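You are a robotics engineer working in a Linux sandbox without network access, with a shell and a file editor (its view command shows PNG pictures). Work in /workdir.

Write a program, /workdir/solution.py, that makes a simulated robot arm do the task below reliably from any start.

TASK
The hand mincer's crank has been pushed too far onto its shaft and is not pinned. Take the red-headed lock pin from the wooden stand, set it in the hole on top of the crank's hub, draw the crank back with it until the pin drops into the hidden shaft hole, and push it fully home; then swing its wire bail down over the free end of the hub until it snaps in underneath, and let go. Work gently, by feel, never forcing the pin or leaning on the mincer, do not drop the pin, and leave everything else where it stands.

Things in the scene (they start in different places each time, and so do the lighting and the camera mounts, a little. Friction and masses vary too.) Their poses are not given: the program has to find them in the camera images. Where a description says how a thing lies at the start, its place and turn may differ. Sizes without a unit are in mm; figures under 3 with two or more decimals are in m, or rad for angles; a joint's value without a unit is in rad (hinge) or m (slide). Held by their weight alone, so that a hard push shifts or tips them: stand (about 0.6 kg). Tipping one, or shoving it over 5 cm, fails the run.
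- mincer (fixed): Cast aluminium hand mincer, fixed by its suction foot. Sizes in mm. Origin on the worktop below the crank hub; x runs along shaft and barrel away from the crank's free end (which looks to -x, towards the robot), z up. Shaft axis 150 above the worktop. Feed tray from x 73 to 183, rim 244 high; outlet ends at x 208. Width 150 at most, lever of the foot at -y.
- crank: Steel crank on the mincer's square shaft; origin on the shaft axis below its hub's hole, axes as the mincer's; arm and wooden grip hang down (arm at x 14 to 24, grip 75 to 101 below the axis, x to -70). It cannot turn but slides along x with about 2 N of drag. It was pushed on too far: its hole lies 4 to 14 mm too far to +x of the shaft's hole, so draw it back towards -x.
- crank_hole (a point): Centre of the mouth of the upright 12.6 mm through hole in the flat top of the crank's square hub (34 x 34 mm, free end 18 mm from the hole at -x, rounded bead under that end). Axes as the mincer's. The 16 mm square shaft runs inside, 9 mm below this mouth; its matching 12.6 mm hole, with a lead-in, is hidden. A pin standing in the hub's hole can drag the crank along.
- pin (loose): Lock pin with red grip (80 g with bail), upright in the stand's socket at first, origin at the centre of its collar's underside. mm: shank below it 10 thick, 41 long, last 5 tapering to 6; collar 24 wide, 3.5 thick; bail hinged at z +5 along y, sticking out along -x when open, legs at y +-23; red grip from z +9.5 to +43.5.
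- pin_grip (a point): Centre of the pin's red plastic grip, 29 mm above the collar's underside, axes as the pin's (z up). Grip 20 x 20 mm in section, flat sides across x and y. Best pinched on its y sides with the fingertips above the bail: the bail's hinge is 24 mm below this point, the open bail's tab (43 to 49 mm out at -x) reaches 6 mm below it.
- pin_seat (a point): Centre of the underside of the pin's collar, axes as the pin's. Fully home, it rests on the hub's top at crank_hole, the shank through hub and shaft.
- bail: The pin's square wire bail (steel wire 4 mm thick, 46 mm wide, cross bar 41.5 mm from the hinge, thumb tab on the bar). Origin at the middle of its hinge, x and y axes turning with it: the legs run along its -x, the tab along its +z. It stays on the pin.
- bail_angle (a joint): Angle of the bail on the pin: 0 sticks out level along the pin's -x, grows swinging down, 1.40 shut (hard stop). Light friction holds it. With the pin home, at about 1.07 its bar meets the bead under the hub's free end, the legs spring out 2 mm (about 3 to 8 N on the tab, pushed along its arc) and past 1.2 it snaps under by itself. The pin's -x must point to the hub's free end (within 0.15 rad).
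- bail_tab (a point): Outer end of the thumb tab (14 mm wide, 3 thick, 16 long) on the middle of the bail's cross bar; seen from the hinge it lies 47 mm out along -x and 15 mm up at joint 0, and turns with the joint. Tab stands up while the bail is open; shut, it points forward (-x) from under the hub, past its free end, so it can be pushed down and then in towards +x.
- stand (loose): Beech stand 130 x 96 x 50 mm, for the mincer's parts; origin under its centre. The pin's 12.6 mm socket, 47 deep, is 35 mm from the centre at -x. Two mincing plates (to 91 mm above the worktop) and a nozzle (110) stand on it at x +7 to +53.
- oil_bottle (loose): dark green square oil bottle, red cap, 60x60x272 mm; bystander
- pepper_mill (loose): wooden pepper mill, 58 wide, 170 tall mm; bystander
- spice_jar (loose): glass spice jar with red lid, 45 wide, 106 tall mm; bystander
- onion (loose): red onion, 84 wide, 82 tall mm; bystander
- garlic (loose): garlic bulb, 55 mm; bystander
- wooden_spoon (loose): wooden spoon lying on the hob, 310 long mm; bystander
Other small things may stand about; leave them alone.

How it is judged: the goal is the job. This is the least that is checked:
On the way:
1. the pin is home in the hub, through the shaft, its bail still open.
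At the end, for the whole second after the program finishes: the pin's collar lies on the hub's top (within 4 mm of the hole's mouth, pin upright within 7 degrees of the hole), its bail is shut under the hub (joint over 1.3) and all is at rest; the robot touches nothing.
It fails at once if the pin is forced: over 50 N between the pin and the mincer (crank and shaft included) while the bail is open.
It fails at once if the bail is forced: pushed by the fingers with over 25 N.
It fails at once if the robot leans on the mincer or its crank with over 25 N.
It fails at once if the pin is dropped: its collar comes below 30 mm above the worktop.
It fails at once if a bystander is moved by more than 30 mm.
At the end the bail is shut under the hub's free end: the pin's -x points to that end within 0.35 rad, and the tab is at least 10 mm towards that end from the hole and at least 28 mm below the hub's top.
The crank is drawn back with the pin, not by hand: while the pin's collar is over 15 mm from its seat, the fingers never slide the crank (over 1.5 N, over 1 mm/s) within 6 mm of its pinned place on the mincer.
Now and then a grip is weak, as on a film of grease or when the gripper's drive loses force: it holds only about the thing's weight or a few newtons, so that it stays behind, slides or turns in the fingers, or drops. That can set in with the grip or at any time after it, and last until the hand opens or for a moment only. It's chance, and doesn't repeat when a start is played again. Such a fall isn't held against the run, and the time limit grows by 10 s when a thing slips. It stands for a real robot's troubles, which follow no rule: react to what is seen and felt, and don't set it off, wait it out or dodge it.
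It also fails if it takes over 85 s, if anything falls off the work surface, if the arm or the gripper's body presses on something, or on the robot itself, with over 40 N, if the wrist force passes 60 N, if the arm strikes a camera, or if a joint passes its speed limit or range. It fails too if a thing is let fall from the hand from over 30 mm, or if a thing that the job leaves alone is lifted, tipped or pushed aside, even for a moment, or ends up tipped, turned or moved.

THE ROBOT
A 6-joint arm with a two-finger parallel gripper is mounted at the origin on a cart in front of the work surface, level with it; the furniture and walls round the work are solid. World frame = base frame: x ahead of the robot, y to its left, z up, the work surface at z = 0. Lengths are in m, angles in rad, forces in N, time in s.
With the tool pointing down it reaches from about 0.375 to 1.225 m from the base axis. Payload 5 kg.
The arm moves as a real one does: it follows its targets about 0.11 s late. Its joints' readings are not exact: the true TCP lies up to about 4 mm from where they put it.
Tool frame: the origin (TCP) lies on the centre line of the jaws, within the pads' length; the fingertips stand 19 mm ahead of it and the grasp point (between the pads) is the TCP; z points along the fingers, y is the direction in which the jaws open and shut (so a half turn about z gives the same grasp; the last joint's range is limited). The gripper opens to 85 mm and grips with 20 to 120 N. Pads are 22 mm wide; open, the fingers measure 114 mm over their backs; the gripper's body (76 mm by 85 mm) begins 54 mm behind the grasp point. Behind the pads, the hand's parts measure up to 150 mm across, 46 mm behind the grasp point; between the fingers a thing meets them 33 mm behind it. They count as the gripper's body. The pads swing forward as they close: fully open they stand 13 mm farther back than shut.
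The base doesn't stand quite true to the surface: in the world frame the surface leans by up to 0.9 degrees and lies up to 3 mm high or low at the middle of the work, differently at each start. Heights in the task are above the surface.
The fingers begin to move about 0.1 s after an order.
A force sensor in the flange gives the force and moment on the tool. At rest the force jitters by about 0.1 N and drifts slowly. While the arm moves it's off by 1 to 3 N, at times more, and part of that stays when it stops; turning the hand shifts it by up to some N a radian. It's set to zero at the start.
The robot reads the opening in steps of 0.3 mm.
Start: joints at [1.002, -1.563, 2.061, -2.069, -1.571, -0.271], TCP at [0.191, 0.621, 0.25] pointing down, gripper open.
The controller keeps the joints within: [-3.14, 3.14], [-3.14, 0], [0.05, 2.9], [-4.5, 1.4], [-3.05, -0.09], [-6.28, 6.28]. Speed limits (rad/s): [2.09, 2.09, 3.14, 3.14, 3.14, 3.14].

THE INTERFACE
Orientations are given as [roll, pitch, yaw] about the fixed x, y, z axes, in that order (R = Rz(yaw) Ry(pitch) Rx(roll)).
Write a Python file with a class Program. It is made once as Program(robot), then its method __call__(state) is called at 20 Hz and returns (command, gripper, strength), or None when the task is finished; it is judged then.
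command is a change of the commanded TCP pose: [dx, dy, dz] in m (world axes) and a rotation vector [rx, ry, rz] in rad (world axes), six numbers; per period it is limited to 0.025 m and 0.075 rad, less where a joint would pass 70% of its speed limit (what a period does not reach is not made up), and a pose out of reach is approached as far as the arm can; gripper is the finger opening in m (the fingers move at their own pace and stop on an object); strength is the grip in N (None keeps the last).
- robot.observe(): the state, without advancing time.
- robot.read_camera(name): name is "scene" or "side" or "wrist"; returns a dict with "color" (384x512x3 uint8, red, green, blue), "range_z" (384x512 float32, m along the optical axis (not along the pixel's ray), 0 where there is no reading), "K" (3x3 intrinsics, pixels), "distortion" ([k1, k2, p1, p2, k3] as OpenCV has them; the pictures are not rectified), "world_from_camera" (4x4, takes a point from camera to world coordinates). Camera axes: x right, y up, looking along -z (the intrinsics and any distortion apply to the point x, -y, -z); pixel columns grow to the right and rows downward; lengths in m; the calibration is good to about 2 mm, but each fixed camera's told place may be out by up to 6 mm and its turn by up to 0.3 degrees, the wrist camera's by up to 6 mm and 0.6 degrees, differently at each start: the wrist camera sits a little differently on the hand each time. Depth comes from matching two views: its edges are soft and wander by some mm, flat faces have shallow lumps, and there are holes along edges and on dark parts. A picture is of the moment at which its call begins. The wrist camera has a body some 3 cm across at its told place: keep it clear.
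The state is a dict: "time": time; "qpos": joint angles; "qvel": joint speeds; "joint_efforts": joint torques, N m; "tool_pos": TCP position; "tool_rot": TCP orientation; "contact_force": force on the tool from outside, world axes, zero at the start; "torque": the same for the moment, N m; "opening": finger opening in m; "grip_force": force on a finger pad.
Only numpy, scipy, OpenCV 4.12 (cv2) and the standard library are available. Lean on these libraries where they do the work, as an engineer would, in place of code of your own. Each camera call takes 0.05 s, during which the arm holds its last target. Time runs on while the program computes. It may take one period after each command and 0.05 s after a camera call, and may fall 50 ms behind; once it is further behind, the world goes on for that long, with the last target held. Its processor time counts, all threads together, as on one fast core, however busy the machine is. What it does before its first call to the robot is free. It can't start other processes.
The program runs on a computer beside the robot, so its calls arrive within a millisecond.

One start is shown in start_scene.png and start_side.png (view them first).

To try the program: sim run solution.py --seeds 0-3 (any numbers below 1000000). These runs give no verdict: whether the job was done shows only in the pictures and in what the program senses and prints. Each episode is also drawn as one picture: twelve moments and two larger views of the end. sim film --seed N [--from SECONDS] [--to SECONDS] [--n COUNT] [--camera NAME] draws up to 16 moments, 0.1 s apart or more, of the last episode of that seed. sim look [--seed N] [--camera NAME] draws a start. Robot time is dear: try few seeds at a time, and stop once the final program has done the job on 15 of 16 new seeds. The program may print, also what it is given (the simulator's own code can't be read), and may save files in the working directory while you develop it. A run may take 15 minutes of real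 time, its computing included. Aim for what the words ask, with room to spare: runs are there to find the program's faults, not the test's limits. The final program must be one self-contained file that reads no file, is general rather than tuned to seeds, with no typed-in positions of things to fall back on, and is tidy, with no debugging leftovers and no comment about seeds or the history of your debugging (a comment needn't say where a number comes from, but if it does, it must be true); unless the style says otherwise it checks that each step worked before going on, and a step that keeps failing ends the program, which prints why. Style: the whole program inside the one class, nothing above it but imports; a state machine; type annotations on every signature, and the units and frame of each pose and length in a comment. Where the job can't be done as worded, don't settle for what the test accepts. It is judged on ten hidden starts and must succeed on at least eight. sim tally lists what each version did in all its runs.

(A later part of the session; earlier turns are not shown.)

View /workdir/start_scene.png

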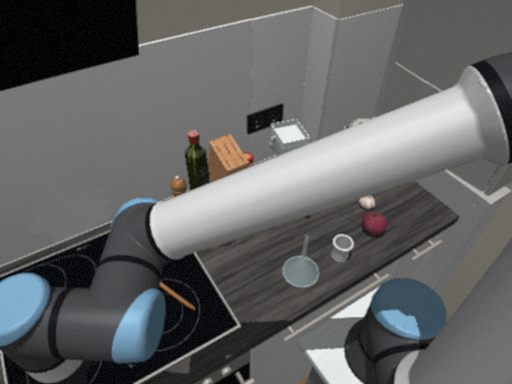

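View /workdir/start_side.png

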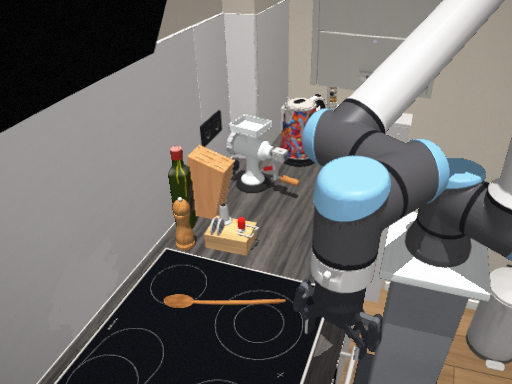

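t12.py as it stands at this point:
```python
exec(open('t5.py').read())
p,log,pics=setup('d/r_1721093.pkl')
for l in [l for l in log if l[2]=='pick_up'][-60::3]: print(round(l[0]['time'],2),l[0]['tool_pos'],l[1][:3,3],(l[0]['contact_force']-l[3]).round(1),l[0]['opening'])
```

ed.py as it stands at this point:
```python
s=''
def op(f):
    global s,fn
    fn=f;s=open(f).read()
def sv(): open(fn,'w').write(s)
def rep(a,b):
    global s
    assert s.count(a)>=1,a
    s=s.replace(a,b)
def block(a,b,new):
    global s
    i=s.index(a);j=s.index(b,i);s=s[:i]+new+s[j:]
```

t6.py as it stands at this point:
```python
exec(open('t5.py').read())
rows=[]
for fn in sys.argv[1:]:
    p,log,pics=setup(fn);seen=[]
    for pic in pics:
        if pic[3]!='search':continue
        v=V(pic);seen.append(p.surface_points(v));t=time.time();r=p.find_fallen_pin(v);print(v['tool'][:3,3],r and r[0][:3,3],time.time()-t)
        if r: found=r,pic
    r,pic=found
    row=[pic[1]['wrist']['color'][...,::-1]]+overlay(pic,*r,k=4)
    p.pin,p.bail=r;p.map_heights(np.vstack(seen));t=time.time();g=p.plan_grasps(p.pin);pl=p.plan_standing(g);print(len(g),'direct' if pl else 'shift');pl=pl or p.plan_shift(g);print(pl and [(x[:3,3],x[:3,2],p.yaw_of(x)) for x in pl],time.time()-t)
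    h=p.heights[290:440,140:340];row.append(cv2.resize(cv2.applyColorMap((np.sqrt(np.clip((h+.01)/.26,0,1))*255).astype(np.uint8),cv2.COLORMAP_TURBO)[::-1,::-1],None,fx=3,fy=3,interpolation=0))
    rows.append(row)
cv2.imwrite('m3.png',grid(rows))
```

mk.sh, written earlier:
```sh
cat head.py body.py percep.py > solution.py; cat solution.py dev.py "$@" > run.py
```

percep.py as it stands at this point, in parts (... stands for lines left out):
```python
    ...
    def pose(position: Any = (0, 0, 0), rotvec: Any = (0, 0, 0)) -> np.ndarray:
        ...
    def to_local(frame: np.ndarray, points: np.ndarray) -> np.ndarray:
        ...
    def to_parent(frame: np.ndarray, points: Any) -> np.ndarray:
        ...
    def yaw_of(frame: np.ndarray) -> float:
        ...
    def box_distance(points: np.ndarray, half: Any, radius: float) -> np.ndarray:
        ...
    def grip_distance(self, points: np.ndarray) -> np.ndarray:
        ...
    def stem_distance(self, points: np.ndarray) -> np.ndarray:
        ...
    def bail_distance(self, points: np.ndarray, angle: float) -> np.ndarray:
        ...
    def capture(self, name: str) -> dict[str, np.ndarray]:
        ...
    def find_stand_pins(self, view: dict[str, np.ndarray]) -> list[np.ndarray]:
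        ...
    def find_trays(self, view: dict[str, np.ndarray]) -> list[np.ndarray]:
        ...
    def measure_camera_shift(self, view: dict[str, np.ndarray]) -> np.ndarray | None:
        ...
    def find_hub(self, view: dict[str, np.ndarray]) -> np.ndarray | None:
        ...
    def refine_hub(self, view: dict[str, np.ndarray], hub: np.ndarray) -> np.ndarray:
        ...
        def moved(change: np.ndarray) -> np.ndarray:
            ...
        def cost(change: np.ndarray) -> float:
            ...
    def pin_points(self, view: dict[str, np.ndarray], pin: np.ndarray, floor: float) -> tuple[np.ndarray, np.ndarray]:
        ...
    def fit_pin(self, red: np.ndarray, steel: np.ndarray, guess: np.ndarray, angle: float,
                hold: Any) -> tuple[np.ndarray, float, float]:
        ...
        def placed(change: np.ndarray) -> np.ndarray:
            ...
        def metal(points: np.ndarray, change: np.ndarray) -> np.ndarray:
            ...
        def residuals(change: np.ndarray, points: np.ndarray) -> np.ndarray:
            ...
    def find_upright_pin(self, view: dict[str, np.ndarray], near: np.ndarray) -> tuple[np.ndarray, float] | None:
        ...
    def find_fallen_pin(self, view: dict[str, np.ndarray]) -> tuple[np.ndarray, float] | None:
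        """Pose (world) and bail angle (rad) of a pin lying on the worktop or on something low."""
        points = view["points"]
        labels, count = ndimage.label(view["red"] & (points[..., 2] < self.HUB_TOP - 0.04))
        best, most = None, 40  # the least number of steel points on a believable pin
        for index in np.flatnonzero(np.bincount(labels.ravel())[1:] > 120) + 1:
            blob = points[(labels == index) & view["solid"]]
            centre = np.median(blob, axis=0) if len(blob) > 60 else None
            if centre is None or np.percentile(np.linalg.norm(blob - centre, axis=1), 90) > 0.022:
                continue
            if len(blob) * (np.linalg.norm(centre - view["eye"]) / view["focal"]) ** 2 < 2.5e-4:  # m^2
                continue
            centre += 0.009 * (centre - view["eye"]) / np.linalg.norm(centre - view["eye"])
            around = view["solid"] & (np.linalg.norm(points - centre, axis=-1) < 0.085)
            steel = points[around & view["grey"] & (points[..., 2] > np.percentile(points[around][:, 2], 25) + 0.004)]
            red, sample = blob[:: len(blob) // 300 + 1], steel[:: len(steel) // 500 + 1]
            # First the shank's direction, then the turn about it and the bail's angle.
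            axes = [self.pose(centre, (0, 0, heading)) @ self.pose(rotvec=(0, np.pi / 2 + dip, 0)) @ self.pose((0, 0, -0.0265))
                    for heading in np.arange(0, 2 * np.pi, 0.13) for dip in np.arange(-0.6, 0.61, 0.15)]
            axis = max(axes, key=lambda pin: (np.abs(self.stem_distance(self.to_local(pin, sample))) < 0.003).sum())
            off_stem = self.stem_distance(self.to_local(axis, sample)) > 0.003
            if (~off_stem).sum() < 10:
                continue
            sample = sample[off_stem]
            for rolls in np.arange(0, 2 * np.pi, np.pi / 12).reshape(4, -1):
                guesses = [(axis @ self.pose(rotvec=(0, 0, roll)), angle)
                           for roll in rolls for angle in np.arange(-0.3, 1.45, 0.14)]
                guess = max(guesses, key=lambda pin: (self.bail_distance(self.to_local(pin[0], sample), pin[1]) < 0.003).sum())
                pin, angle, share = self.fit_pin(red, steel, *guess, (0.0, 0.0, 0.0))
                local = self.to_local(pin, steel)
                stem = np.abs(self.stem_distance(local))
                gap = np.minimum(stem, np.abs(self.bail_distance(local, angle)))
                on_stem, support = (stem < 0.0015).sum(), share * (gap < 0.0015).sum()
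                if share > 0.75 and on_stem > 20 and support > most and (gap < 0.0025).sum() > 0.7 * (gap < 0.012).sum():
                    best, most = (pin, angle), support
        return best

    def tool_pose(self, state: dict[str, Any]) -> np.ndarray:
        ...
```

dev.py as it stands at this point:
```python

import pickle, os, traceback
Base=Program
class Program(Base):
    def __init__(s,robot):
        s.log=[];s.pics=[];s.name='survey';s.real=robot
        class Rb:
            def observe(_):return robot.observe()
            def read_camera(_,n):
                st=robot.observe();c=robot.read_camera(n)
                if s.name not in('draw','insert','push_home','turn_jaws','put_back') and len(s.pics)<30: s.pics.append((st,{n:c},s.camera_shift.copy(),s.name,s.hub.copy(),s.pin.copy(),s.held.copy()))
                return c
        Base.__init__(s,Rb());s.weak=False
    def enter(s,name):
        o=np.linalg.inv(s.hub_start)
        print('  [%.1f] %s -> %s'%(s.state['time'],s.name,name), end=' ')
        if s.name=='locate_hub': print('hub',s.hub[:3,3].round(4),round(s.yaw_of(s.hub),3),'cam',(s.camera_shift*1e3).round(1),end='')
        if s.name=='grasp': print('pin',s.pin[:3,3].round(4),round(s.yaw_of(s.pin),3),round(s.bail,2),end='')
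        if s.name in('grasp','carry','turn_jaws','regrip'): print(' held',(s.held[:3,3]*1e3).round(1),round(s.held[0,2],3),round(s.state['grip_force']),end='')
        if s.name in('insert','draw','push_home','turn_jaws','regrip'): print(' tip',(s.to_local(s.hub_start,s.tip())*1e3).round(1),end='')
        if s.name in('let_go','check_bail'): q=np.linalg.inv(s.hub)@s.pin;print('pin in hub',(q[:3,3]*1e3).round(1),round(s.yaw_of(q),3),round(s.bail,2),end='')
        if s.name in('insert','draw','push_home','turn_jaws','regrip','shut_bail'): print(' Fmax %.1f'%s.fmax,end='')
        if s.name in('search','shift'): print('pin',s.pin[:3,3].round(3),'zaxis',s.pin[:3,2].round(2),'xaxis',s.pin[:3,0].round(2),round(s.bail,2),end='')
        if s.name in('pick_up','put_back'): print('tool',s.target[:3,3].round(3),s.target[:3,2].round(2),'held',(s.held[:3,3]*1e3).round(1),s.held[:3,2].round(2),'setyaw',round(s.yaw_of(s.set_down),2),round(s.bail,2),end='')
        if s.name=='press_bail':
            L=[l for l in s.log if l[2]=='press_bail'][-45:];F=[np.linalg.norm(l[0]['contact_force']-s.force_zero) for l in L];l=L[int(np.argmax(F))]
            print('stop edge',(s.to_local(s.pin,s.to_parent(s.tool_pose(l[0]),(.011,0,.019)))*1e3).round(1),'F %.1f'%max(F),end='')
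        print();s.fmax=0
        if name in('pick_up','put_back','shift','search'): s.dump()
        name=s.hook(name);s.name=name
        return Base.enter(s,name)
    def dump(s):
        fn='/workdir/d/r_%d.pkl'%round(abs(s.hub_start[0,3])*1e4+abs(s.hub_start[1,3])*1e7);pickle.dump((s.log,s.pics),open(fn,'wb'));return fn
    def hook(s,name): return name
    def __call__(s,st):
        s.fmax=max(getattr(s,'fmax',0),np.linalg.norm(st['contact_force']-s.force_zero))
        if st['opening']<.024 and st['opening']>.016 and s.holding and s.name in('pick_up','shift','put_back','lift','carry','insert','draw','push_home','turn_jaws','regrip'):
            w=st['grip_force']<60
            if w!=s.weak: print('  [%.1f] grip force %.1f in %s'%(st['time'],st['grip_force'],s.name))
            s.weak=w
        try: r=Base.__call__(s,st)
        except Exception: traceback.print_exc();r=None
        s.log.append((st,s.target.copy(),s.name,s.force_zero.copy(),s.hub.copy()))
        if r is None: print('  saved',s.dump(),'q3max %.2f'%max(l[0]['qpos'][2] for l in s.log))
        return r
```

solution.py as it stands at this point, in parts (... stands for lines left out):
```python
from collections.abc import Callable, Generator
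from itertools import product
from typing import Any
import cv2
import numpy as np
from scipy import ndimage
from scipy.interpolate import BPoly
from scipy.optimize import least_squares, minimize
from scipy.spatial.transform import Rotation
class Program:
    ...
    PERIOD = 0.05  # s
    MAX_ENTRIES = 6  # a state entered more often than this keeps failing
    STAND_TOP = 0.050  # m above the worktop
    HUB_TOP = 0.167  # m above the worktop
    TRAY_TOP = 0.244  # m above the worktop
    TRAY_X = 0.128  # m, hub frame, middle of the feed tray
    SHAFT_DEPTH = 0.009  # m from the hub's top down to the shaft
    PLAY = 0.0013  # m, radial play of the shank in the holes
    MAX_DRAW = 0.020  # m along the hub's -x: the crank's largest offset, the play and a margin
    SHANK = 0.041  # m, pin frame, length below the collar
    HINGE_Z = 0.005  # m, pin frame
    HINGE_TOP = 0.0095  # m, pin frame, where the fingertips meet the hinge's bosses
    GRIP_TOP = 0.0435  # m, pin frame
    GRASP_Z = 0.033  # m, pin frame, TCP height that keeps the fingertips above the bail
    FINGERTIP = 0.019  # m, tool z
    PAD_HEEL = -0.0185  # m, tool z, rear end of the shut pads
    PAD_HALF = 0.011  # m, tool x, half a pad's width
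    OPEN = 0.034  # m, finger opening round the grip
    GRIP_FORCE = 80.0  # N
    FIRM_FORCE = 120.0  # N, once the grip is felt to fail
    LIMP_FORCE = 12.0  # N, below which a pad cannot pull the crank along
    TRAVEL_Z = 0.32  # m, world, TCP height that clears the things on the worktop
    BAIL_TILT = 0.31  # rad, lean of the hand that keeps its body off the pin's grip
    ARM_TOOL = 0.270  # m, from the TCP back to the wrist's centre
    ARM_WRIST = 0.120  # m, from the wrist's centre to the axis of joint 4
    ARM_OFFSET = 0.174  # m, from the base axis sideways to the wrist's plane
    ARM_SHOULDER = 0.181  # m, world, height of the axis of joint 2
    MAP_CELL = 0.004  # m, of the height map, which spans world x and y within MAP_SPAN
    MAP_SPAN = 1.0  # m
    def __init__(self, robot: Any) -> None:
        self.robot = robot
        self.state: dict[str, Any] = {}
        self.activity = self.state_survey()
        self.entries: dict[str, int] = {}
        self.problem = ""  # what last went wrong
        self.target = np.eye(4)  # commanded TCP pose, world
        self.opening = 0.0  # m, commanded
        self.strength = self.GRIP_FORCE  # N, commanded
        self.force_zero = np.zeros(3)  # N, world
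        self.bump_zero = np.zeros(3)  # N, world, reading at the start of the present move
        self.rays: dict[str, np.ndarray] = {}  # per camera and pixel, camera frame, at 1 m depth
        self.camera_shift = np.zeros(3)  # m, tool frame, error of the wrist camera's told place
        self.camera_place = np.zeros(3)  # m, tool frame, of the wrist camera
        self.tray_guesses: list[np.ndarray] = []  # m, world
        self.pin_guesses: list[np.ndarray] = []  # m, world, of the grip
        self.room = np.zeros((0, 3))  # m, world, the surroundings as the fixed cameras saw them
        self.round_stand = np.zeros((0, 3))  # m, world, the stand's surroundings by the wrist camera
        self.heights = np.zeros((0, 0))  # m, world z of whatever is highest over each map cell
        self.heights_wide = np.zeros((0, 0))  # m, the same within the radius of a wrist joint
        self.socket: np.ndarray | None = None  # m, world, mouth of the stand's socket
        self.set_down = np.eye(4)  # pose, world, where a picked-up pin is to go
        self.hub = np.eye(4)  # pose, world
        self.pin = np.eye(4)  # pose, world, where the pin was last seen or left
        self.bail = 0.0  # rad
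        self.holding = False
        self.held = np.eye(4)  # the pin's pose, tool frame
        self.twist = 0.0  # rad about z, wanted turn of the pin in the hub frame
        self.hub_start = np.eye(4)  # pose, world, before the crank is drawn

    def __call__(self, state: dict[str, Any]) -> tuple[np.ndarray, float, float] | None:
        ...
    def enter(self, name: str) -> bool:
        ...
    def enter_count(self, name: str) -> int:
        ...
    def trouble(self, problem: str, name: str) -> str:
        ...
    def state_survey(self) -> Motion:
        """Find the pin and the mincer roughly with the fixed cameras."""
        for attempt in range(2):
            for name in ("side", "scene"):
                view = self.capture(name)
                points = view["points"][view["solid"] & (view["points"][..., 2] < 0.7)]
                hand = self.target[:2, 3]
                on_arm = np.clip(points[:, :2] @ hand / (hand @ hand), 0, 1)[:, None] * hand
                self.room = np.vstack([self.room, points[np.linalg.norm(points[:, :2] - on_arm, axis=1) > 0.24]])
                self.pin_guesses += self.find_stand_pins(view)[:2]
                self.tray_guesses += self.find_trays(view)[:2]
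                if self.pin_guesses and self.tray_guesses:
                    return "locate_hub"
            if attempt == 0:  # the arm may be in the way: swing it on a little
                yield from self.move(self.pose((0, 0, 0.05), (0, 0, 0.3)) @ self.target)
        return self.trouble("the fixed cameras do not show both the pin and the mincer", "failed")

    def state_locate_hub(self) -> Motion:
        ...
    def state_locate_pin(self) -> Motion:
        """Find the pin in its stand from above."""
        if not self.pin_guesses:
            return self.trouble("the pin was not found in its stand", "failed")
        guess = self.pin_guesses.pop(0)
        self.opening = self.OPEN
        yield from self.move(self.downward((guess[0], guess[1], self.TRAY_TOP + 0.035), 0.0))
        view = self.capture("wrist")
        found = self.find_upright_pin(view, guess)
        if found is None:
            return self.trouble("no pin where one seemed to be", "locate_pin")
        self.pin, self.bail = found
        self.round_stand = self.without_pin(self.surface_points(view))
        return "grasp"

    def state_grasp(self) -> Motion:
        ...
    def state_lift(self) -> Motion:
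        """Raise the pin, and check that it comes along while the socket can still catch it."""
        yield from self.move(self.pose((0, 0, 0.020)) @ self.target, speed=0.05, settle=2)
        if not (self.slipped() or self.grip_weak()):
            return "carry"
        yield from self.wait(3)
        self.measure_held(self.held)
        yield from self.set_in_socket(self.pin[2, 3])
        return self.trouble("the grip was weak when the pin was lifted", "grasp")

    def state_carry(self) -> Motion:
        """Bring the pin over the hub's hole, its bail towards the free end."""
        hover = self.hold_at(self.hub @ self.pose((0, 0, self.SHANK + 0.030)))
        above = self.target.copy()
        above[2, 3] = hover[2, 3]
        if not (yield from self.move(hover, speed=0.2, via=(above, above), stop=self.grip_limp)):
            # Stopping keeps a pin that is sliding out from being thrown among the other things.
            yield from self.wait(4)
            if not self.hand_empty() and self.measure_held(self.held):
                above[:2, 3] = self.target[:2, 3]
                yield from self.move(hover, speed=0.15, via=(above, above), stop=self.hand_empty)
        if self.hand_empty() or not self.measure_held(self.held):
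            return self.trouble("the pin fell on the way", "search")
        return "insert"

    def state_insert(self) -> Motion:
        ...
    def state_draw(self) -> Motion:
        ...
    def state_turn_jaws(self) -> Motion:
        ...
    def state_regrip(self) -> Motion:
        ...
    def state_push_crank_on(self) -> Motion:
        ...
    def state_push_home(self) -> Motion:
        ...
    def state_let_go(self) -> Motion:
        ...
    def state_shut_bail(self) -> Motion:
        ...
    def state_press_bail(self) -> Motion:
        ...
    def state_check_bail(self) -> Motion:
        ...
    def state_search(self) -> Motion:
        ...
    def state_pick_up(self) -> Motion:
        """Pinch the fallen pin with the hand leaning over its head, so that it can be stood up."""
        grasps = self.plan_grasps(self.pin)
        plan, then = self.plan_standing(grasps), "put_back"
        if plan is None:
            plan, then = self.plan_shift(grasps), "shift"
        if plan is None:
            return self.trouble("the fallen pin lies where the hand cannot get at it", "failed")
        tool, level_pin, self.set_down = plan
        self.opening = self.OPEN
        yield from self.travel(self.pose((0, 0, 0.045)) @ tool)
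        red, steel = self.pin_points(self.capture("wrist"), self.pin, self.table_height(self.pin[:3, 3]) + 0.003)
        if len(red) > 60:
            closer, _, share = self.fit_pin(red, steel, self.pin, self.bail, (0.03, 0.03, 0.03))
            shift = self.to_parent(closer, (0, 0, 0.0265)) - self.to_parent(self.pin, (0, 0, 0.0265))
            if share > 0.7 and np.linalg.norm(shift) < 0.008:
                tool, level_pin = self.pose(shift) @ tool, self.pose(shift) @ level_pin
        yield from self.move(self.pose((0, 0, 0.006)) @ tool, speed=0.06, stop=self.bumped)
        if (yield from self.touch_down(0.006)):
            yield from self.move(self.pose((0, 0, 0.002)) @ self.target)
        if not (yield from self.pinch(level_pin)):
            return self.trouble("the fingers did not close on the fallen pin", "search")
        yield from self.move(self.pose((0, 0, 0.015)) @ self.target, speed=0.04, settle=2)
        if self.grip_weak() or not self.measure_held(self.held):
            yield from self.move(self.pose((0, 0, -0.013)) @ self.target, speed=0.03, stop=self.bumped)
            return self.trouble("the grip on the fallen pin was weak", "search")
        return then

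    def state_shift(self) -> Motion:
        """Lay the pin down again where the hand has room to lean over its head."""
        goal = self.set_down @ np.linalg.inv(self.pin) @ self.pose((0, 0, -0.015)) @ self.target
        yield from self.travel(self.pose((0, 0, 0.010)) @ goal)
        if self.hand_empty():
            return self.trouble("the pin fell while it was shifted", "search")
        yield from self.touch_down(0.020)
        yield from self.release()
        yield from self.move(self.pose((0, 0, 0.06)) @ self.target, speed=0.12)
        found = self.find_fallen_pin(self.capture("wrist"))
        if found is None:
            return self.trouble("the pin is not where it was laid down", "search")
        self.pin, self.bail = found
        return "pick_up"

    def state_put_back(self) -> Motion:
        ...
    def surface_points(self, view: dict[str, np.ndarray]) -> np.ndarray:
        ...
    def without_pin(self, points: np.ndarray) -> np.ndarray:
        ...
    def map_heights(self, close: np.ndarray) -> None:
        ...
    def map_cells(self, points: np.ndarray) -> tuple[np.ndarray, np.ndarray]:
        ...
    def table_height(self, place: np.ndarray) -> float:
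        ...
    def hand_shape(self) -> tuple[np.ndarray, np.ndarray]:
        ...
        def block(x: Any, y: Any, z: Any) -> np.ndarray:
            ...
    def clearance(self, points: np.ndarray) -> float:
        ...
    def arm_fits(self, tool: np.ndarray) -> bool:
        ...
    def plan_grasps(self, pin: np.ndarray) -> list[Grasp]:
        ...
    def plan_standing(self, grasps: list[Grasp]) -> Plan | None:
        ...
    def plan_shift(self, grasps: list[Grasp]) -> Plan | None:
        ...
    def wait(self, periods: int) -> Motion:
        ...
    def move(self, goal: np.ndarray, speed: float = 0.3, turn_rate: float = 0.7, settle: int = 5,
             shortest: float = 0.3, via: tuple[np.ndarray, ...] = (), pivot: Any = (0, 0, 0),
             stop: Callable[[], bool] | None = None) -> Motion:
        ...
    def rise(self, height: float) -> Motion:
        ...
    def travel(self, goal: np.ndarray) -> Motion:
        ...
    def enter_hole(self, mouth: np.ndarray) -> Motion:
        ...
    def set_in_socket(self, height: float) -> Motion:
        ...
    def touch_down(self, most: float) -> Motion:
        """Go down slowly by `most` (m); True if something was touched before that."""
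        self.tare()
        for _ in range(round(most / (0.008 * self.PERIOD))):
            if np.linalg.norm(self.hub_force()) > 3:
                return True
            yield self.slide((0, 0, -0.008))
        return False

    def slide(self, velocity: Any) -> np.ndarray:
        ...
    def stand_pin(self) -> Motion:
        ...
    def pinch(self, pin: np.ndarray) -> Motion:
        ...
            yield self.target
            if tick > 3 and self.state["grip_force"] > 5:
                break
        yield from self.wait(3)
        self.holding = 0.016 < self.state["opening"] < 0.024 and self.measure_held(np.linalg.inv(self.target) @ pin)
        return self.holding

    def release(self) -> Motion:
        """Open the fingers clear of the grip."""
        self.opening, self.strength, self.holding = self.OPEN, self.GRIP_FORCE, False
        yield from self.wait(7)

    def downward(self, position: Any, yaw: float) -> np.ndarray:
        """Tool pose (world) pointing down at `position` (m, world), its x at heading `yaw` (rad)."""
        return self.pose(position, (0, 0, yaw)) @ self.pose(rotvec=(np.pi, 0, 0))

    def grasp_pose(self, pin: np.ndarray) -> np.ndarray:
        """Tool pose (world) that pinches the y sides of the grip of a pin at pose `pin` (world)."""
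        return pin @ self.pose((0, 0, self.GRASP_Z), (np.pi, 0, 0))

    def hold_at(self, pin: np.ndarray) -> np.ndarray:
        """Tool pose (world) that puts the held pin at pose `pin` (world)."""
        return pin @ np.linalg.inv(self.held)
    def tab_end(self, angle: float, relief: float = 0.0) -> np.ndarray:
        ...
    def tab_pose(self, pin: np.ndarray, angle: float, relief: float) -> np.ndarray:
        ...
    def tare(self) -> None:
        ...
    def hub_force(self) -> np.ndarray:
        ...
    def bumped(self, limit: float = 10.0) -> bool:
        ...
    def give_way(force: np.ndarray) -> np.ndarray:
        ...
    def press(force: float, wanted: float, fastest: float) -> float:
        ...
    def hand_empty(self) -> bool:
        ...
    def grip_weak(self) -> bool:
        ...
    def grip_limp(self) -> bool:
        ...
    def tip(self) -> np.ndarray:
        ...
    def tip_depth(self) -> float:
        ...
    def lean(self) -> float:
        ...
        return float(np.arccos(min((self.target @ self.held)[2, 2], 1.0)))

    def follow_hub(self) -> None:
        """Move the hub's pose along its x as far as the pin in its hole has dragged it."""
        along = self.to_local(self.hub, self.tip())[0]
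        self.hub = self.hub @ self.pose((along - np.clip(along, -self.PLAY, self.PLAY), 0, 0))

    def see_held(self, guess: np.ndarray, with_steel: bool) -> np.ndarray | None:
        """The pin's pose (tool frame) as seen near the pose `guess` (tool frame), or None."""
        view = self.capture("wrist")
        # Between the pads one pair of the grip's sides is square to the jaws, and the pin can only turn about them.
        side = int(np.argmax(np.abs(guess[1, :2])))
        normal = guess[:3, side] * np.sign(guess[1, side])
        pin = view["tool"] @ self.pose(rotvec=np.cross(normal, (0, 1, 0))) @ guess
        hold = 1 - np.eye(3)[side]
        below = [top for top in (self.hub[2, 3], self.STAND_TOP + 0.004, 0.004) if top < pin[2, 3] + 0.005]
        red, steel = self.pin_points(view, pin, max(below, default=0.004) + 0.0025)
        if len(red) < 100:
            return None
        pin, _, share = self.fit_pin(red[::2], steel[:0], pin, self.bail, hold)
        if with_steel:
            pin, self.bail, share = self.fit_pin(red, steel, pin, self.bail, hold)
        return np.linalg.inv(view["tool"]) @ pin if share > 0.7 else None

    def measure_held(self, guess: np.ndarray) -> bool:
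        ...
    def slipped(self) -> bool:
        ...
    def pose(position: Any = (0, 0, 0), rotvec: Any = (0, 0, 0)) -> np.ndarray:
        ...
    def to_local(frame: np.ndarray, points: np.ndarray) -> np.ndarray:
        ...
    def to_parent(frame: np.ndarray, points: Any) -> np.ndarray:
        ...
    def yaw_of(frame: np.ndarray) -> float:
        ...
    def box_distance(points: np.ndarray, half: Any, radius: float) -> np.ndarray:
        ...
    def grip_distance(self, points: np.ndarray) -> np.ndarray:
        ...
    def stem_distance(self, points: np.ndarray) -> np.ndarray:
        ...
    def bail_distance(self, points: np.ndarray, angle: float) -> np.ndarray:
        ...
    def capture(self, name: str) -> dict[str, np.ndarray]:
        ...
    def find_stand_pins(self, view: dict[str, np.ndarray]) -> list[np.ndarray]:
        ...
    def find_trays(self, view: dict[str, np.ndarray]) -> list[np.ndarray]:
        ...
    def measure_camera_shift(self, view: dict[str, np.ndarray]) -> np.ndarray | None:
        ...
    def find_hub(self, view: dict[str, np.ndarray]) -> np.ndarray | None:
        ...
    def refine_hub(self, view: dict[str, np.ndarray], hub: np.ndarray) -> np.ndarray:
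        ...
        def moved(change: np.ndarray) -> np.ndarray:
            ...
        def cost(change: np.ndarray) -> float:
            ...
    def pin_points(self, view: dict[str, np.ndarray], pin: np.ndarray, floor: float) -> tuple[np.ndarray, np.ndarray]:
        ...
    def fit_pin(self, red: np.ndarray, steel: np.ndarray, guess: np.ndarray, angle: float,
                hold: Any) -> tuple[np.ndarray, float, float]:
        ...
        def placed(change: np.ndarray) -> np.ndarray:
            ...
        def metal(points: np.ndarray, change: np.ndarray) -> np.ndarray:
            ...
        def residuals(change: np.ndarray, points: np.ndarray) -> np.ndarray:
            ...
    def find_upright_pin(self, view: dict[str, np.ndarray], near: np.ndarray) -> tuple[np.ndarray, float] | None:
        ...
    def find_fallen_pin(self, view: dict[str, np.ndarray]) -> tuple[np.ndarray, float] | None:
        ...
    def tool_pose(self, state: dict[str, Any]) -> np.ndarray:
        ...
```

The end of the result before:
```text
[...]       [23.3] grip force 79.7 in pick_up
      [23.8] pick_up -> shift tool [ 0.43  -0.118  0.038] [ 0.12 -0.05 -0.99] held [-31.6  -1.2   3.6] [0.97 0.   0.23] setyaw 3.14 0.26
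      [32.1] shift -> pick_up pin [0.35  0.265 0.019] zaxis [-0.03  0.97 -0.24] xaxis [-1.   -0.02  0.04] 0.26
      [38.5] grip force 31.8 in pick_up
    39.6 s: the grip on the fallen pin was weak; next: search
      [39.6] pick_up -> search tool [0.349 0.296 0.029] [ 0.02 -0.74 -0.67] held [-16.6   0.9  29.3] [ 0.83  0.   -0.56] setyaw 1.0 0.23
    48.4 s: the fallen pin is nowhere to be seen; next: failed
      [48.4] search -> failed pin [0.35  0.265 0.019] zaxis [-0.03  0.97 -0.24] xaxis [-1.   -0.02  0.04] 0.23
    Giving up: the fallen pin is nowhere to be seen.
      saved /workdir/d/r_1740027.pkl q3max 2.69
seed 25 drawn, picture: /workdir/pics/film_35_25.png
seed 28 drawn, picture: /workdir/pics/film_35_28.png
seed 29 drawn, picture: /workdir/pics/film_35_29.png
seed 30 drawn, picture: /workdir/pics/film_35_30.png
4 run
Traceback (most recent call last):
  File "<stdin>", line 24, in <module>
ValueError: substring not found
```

```bash
cd /workdir; ls -t d | head -5; cat > t12.py <<'E'
exec(open('t5.py').read())
p,log,pics=setup(sys.argv[1])
for l in [l for l in log if l[2]=='pick_up'][-int(sys.argv[2]):]: print(round(l[0]['time'],2),l[0]['tool_pos'],l[1][:3,3],(l[0]['contact_force']-l[3]).round(1),l[0]['opening'],round(l[0]['grip_force'],1))
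E
f=$(ls -t d/r_172* | head -1); python3 t12.py $f 48; sim film --seed 30 --from 37.5 --to 42 --n 16 --camera wrist
```

View /workdir/pics/film_35_30.png

```text
r_1576759.pkl
r_1740027.pkl
r_1720941.pkl
r_966954.pkl
r_1266886.pkl
16.98 [0.4116 0.1372 0.0601] [0.4114 0.1365 0.047 ] [-0.1  0.4  0.3] 0.034 0.0
17.03 [0.4115 0.137  0.0559] [0.4113 0.1363 0.0431] [0.5 0.1 0.3] 0.034 0.0
17.08 [0.4115 0.1368 0.0517] [0.4113 0.1362 0.0396] [ 0.1  1.1 -0.3] 0.034 0.0
17.13 [0.4114 0.1366 0.0476] [0.4113 0.136  0.0368] [-0.9  0.6 -0.6] 0.034 0.0
17.18 [0.4113 0.1364 0.0437] [0.4112 0.1359 0.0351] [0.1 0.1 0.4] 0.034 0.0
17.23 [0.4113 0.1362 0.0404] [0.4112 0.1359 0.0344] [-0.3  0.2  0.1] 0.034 0.0
17.28 [0.4112 0.1361 0.0377] [0.4112 0.1359 0.0344] [ 0.5  0.2 -1.1] 0.034 0.0
17.33 [0.4111 0.136  0.0359] [0.4112 0.1359 0.0344] [-0.7  0.2 -0.6] 0.034 0.0
17.38 [0.4111 0.1359 0.035 ] [0.4112 0.1359 0.0344] [-0.5 -0.1 -0.1] 0.034 0.0
17.43 [0.4111 0.1359 0.0346] [0.4112 0.1359 0.0344] [-0.6  0.2 -0.3] 0.034 0.0
17.48 [0.4112 0.1359 0.0345] [0.4112 0.1359 0.0344] [-0.2  0.   0.1] 0.034 0.0
17.53 [0.4112 0.1359 0.0344] [0.4112 0.1359 0.034 ] [0. 0. 0.] 0.034 0.0
17.58 [0.4112 0.1359 0.0344] [0.4112 0.1359 0.0336] [-0.3 -0.  -0.2] 0.034 0.0
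17.63 [0.4112 0.1359 0.0343] [0.4112 0.1359 0.0332] [-0.6 -0.2 -0.1] 0.034 0.0
17.68 [0.4113 0.1359 0.034 ] [0.4112 0.1359 0.0328] [-0.2 -0.  -0.5] 0.034 0.0
17.73 [0.4112 0.1359 0.0336] [0.4112 0.1359 0.0324] [-0.1 -0.3 -0.5] 0.034 0.0
17.78 [0.4112 0.1359 0.0332] [0.4112 0.1359 0.032 ] [-0.  -0.4 -0.5] 0.034 0.0
17.83 [0.4112 0.1359 0.0328] [0.4112 0.1359 0.0316] [ 0.1 -0.3 -0.1] 0.034 0.0
17.88 [0.4112 0.1359 0.0325] [0.4112 0.1359 0.0312] [-0.2 -0.3 -0. ] 0.034 0.0
17.93 [0.4112 0.1359 0.032 ] [0.4112 0.1359 0.0308] [-0.6  0.1 -0.3] 0.034 0.0
17.98 [0.4112 0.1359 0.0316] [0.4112 0.1359 0.0304] [-0.2 -0.2 -0.4] 0.034 0.0
18.03 [0.4112 0.1359 0.0312] [0.4112 0.1359 0.03  ] [-0.2 -0.2 -0. ] 0.034 0.0
18.08 [0.4112 0.1359 0.0309] [0.4112 0.1359 0.0296] [-0.6  0.   0.2] 0.034 0.0
18.13 [0.4112 0.1359 0.0304] [0.4112 0.1359 0.0292] [-0.2 -0.1  0.1] 0.034 0.0
18.18 [0.4112 0.1359 0.03  ] [0.4112 0.1359 0.0288] [-0.5 -0.3 -0. ] 0.034 0.0
18.23 [0.4112 0.1359 0.0296] [0.4112 0.1359 0.0284] [-0.3 -0.  -0.1] 0.034 0.0
18.28 [0.4112 0.1359 0.0292] [0.4112 0.1359 0.0284] [-0.3 -0.  -0.3] 0.034 0.0
18.33 [0.4112 0.1359 0.0289] [0.4112 0.1359 0.0284] [-0.1 -0.4  0.2] 0.034 0.0
18.38 [0.4112 0.1359 0.0286] [0.4112 0.1359 0.0284] [-0.7 -0.4 -0.2] 0.034 0.0
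18.43 [0.4112 0.1359 0.0285] [0.4112 0.1359 0.0284] [-0.9 -0.  -0.4] 0.028016 0.0
18.48 [0.4112 0.1359 0.0284] [0.4112 0.1359 0.0284] [-0.2  0.2 -0.1] 0.020672 0.4
18.53 [0.4114 0.1359 0.0286] [0.4112 0.1359 0.0284] [-1.2 -0.6  8.2] 0.01768 78.8
18.58 [0.4115 0.1359 0.0286] [0.4112 0.1359 0.0284] [-1.2 -0.3  7.3] 0.01768 78.7
18.63 [0.4114 0.1359 0.0286] [0.4112 0.1359 0.0284] [-1.1 -0.2  7.1] 0.01768 78.7
18.68 [0.4115 0.1359 0.0286] [0.4112 0.1359 0.0291] [-0.2  0.9  4.2] 0.01768 78.6
18.78 [0.4114 0.1359 0.0285] [0.4112 0.1359 0.0308] [-0.3 -0.4 -1.1] 0.019584 19.2
18.83 [0.4112 0.1359 0.0287] [0.4112 0.1359 0.0332] [-0.2 -0.3 -1.2] 0.019856 3.8
18.88 [0.4112 0.1359 0.0296] [0.4112 0.1359 0.0359] [ 0.2 -0.  -1.8] 0.019856 2.3
18.93 [0.4111 0.1359 0.0311] [0.4112 0.1359 0.0387] [-0.6 -0.2 -1.3] 0.019856 2.0
18.98 [0.4111 0.1359 0.0333] [0.4112 0.1359 0.0411] [-0.2  0.1 -2. ] 0.019856 1.8
19.03 [0.4112 0.1359 0.0358] [0.4112 0.1359 0.0428] [-0.2 -0.5 -1.4] 0.019856 1.5
19.08 [0.4112 0.1359 0.0383] [0.4112 0.1359 0.0434] [-0.5 -0.6 -0.7] 0.019856 1.1
19.13 [0.4113 0.1359 0.0405] [0.4112 0.1359 0.0434] [-0.7 -0.1 -0.5] 0.019856 1.3
19.18 [0.4113 0.1359 0.042 ] [0.4112 0.1359 0.0434] [-0.4 -0.  -0.2] 0.019584 1.9
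19.23 [0.4113 0.1359 0.0428] [0.4112 0.1359 0.043 ] [-0.7  0.4  0.3] 0.017952 0.7
19.28 [0.4114 0.1359 0.0432] [0.4112 0.1359 0.0418] [-1.   0.6  6.2] 0.009792 4.8
19.33 [0.4115 0.1359 0.0433] [0.4112 0.1359 0.04  ] [-0.2  0.7  5.2] 0.008704 3.6
19.38 [0.4116 0.1359 0.0427] [0.4112 0.1359 0.038 ] [-0.6  1.7  8.2] 0.008704 5.2
picture: /workdir/pics/part_5_30.png
```

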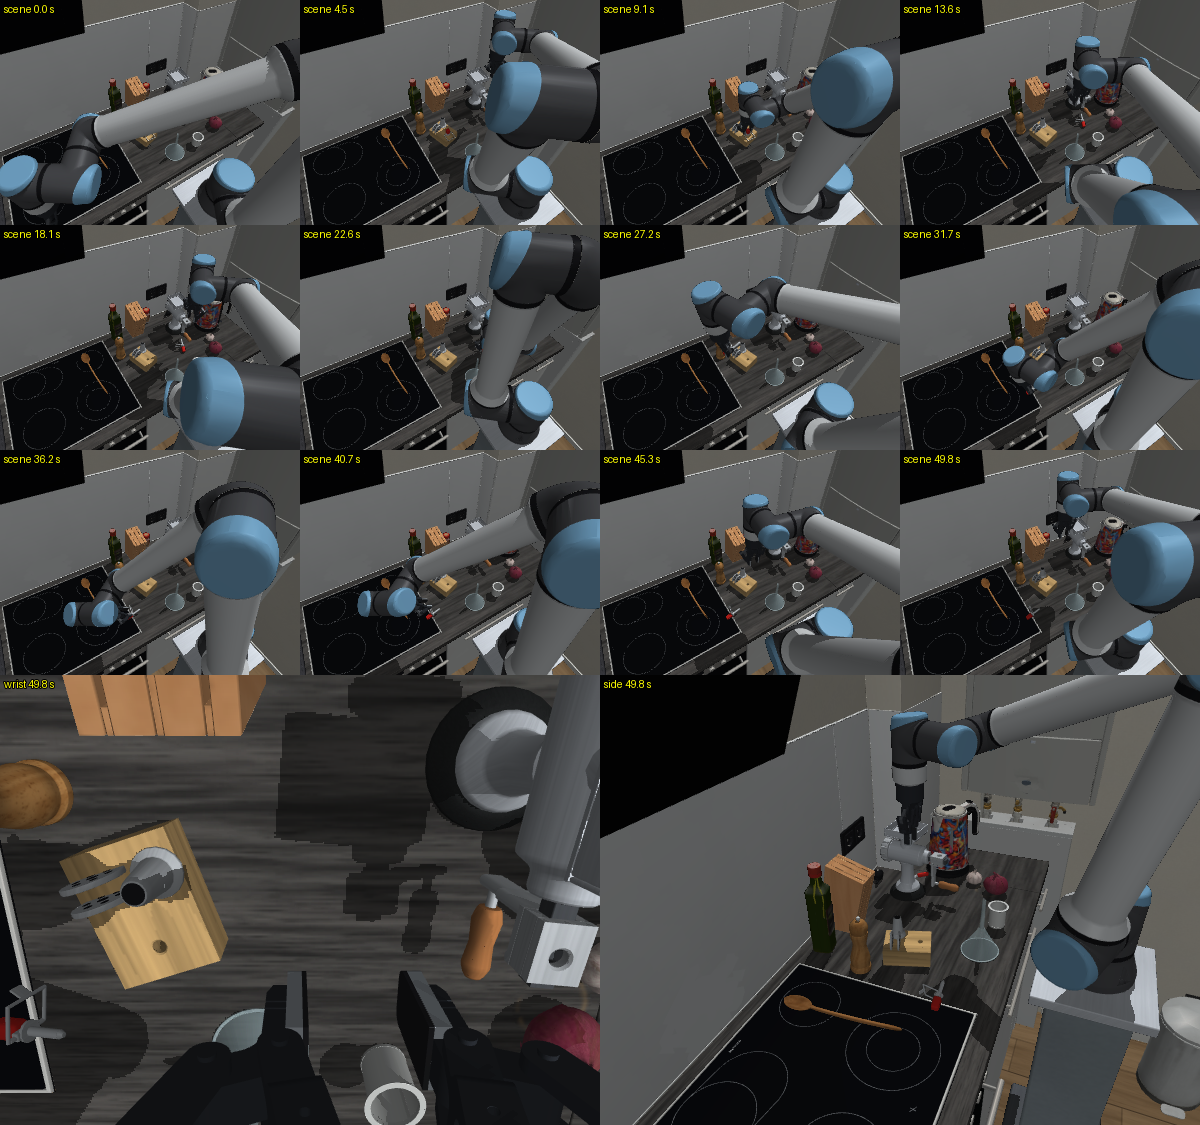

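```bash
cd /workdir; python3 - <<'E'
import ed
from ed import op,rep,block,sv
op('body.py')
rep("self.travel(self.pose((0, 0, 0.010)) @ goal)","self.travel(self.pose((0, 0, 0.030)) @ goal)")
rep("self.touch_down(0.020)","self.touch_down(0.040)")
rep("(0.008 * self.PERIOD)","(0.010 * self.PERIOD)");rep("self.slide((0, 0, -0.008))","self.slide((0, 0, -0.010))")
block('''    def release(self)''','''    def downward(''','''    def release(self) -> Motion:
        """Open the fingers clear of the grip, easing off first so that the pads do not flick the pin."""
        if self.holding and not self.hand_empty():
            self.holding = False
            for opening in np.arange(self.state["opening"], 0.0212, 0.0004):
                self.opening = float(opening)
                yield self.target
        self.opening, self.strength, self.holding = self.OPEN, self.GRIP_FORCE, False
        yield from self.wait(6)

''')
block('''    def see_held(''','''        view = self.capture''','''    def see_held(self, guess: np.ndarray, with_steel: bool) -> tuple[np.ndarray, np.ndarray] | None:
        """The pin's pose (tool frame) near the pose `guess` (tool frame): by its grip alone, and
        (`with_steel`) by all its parts. None if it is not in the hand."""
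''')
i=ed.s.index("        pin, _, share = self.fit_pin(red[::2]")
ed.s=ed.s[:i]+'''        by_grip, _, share = self.fit_pin(red[::2], steel[:0], pin, self.bail, hold)
        by_all = by_grip
        if with_steel:
            by_all, self.bail, share = self.fit_pin(red, steel, by_grip, self.bail, hold)
        by_grip, by_all = np.linalg.inv(view["tool"]) @ np.array([by_grip, by_all])
        between_pads = np.linalg.norm(self.to_parent(by_grip, (0, 0, self.GRASP_Z))) < 0.03
        return (by_grip, by_all) if share > 0.7 and between_pads else None

    def measure_held(self, guess: np.ndarray) -> bool:
        """Measure the pin's pose in the hand, from the pose `guess` (tool frame); False if it is not there."""
        seen = self.see_held(guess, True)
        if seen is not None:
            self.held_by_grip, self.held = seen
        return seen is not None

    def slipped(self) -> bool:
        """Has the pin slid or turned in the fingers? If so, its new pose there is taken over."""
        seen = self.see_held(self.held_by_grip, False)
        if seen is None:
            return True
        change = seen[0] @ np.linalg.inv(self.held_by_grip)  # tool frame
        moved = bool(np.hypot(change[0, 3], change[2, 3]) > 0.0012 or abs(change[0, 2]) > 0.05)
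        if moved:
            self.held_by_grip, self.held, self.strength = seen[0], change @ self.held, self.FIRM_FORCE
        return moved

'''
rep('''        self.twist = 0.0  # rad about''','''        self.held_by_grip = np.eye(4)  # the same from the red grip alone, to tell slips by
        self.twist = 0.0  # rad about''')
rep('''"the fingers did not close on the fallen pin", "search")''','''"the fingers did not close on the fallen pin", "lay_down")''')
rep('''            yield from self.move(self.pose((0, 0, -0.013)) @ self.target, speed=0.03, stop=self.bumped)
            return self.trouble("the grip on the fallen pin was weak", "search")''','''            return self.trouble("the grip on the fallen pin was weak", "lay_down")''')
rep('''"""Lay the pin down again where the hand''','''"""Take the pin to where the hand''')
rep('''"search")
        yield from self.touch_down(0.040)
''','''"search")
        return "lay_down"

    def state_lay_down(self) -> Motion:
        """Lower the pin onto what is below it, let go, and see how it lies."""
        if self.holding and not self.grip_limp():
            yield from self.touch_down(0.040)
''')
rep('''        self.measure_held(self.held)
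        yield from self.set_in_socket(self.pin[2, 3])
''','''        if self.measure_held(self.held) and not self.grip_limp():
            yield from self.set_in_socket(self.pin[2, 3])
        else:
            yield from self.release()
''')
sv()
op('percep.py')
rep('''            steel = points[around & view["grey"] & (points[..., 2] > np.percentile(points[around][:, 2], 25) + 0.004)]
''','''            levels = points[around][:, 2]
            ground = np.percentile(levels[levels < np.percentile(levels, 10) + 0.009], 85)
            steel = points[around & view["grey"] & (points[..., 2] > ground + 0.003)]
''')
sv()
op('dev.py')
rep("    def hook(","""    def touch_down(s,most):
        z=s.target[2,3];r=yield from Base.touch_down(s,most);print('   touch',r,'from',s.target[:2,3].round(3),round(z,4),'to',round(s.target[2,3],4));return r
    def slipped(s):
        a=s.held_by_grip;seen=s.see_held;out=[]
        s.see_held=lambda *x:(out.append(seen(*x)),out[-1])[1];r=Base.slipped(s);del s.see_held
        if out[0] is not None:
            c=out[0][0]@np.linalg.inv(a);s.sl=np.maximum(getattr(s,'sl',0),[np.hypot(c[0,3],c[2,3])*1e3,abs(c[0,2])])
        if r: print('   slip seen %.1f'%s.state['time'],s.name,out[0] and (c[:3,3].round(4),c[0,2].round(3)))
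        return r
    def hook(""")
rep("'q3max %.2f'","getattr(s,'sl',np.zeros(2)).round(3),s.entries.get('catch_up'),'q3max %.2f'")
rep("('search','shift')","('search','lay_down')")
sv()
E
sh mk.sh exp3.py; cat > t13.py <<'E'
exec(open('t5.py').read())
for fn in sys.argv[1:]:
    p,log,pics=setup(fn);print(fn)
    for q in pics:
        if q[3] in('search','shift'):
            r=p.find_fallen_pin(V(q));print('  ',round(q[0]['time'],1),r and (r[0][:3,3],r[0][:3,2],round(r[1],2)))
E
OMP_NUM_THREADS=1 python3 t13.py d/r_1740027.pkl d/r_1309763.pkl d/r_1231942.pkl d/r_1088755.pkl d/r_664721.pkl;  OMP_NUM_THREADS=1 python3 t6.py d/r_966954.pkl d/r_1789969.pkl d/r_1088755.pkl
```

View /workdir/m3.png

```text
d/r_1740027.pkl
   13.5 (array([ 0.4589, -0.1281,  0.0216]), array([-0.8698,  0.3317, -0.3654]), 0.27)
   15.4 (array([ 0.4607, -0.1273,  0.0231]), array([-0.8627,  0.3497, -0.3654]), 0.24)
   32.1 (array([0.3497, 0.2651, 0.0195]), array([-0.0316,  0.9713, -0.2357]), 0.26)
   43.9 (array([0.3516, 0.2668, 0.019 ]), array([-0.0656,  0.9703, -0.2327]), 0.31)
   45.4 (array([0.3544, 0.269 , 0.0203]), array([-0.0535,  0.9724, -0.2271]), 0.33)
   47.1 None
   48.4 None
d/r_1309763.pkl
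   11.6 (array([ 0.3876, -0.0146,  0.0095]), array([-0.1691,  0.9851, -0.0312]), 0.13)
   13.2 None
d/r_1231942.pkl
   12.1 None
   14.0 None
   15.4 None
   17.5 (array([ 0.3602, -0.2287,  0.0068]), array([ 0.9568, -0.2829, -0.0671]), -0.07)
d/r_1088755.pkl
   11.9 None
   13.3 None
   14.6 None
   15.9 (array([0.5585, 0.0312, 0.0145]), array([ 0.976 , -0.2109, -0.0538]), 0.03)
   17.1 (array([0.5604, 0.0315, 0.0139]), array([ 0.9848, -0.1656, -0.0524]), 0.06)
d/r_664721.pkl
   11.1 (array([ 0.5534, -0.0511,  0.0264]), array([-0.8848, -0.2926, -0.3628]), 0.76)
   12.6 None
[ 0.3847 -0.0501  0.29  ] [0.4494 0.1265 0.0133] 1.272839069366455
[0.3993 0.1263 0.29  ] [0.4457 0.1275 0.0165] 0.9833717346191406
0 shift
None 0.022002220153808594
[ 0.4018 -0.1785  0.29  ] [ 0.3535 -0.1807  0.0133] 0.9583370685577393
[ 0.3601 -0.1807  0.29  ] [ 0.3546 -0.181   0.0131] 2.0039680004119873
1 shift
[(array([ 0.3875, -0.1812,  0.0243]), array([ 0.0713, -0.0003, -0.9975]), 3.1368191346036904), (array([ 0.3546, -0.181 ,  0.0131]), array([ 0.9988, -0.0048, -0.0478]), 3.1368191346036878), (array([ 0.4768, -0.0399,  0.0138]), array([-0.0292,  0.9984, -0.0478]), -1.6155669497804972)] 0.1539747714996338
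[ 0.4234 -0.1088  0.2901] None 0.005656003952026367
[0.4171 0.1267 0.29  ] None 0.005076885223388672
[ 0.3835 -0.1083  0.29  ] None 0.005324125289916992
[0.5452 0.0092 0.29  ] [0.5585 0.0312 0.0145] 1.0414774417877197
[0.5086 0.0312 0.29  ] [0.5604 0.0315 0.0139] 0.9580092430114746
0 shift
None 0.017145872116088867
```

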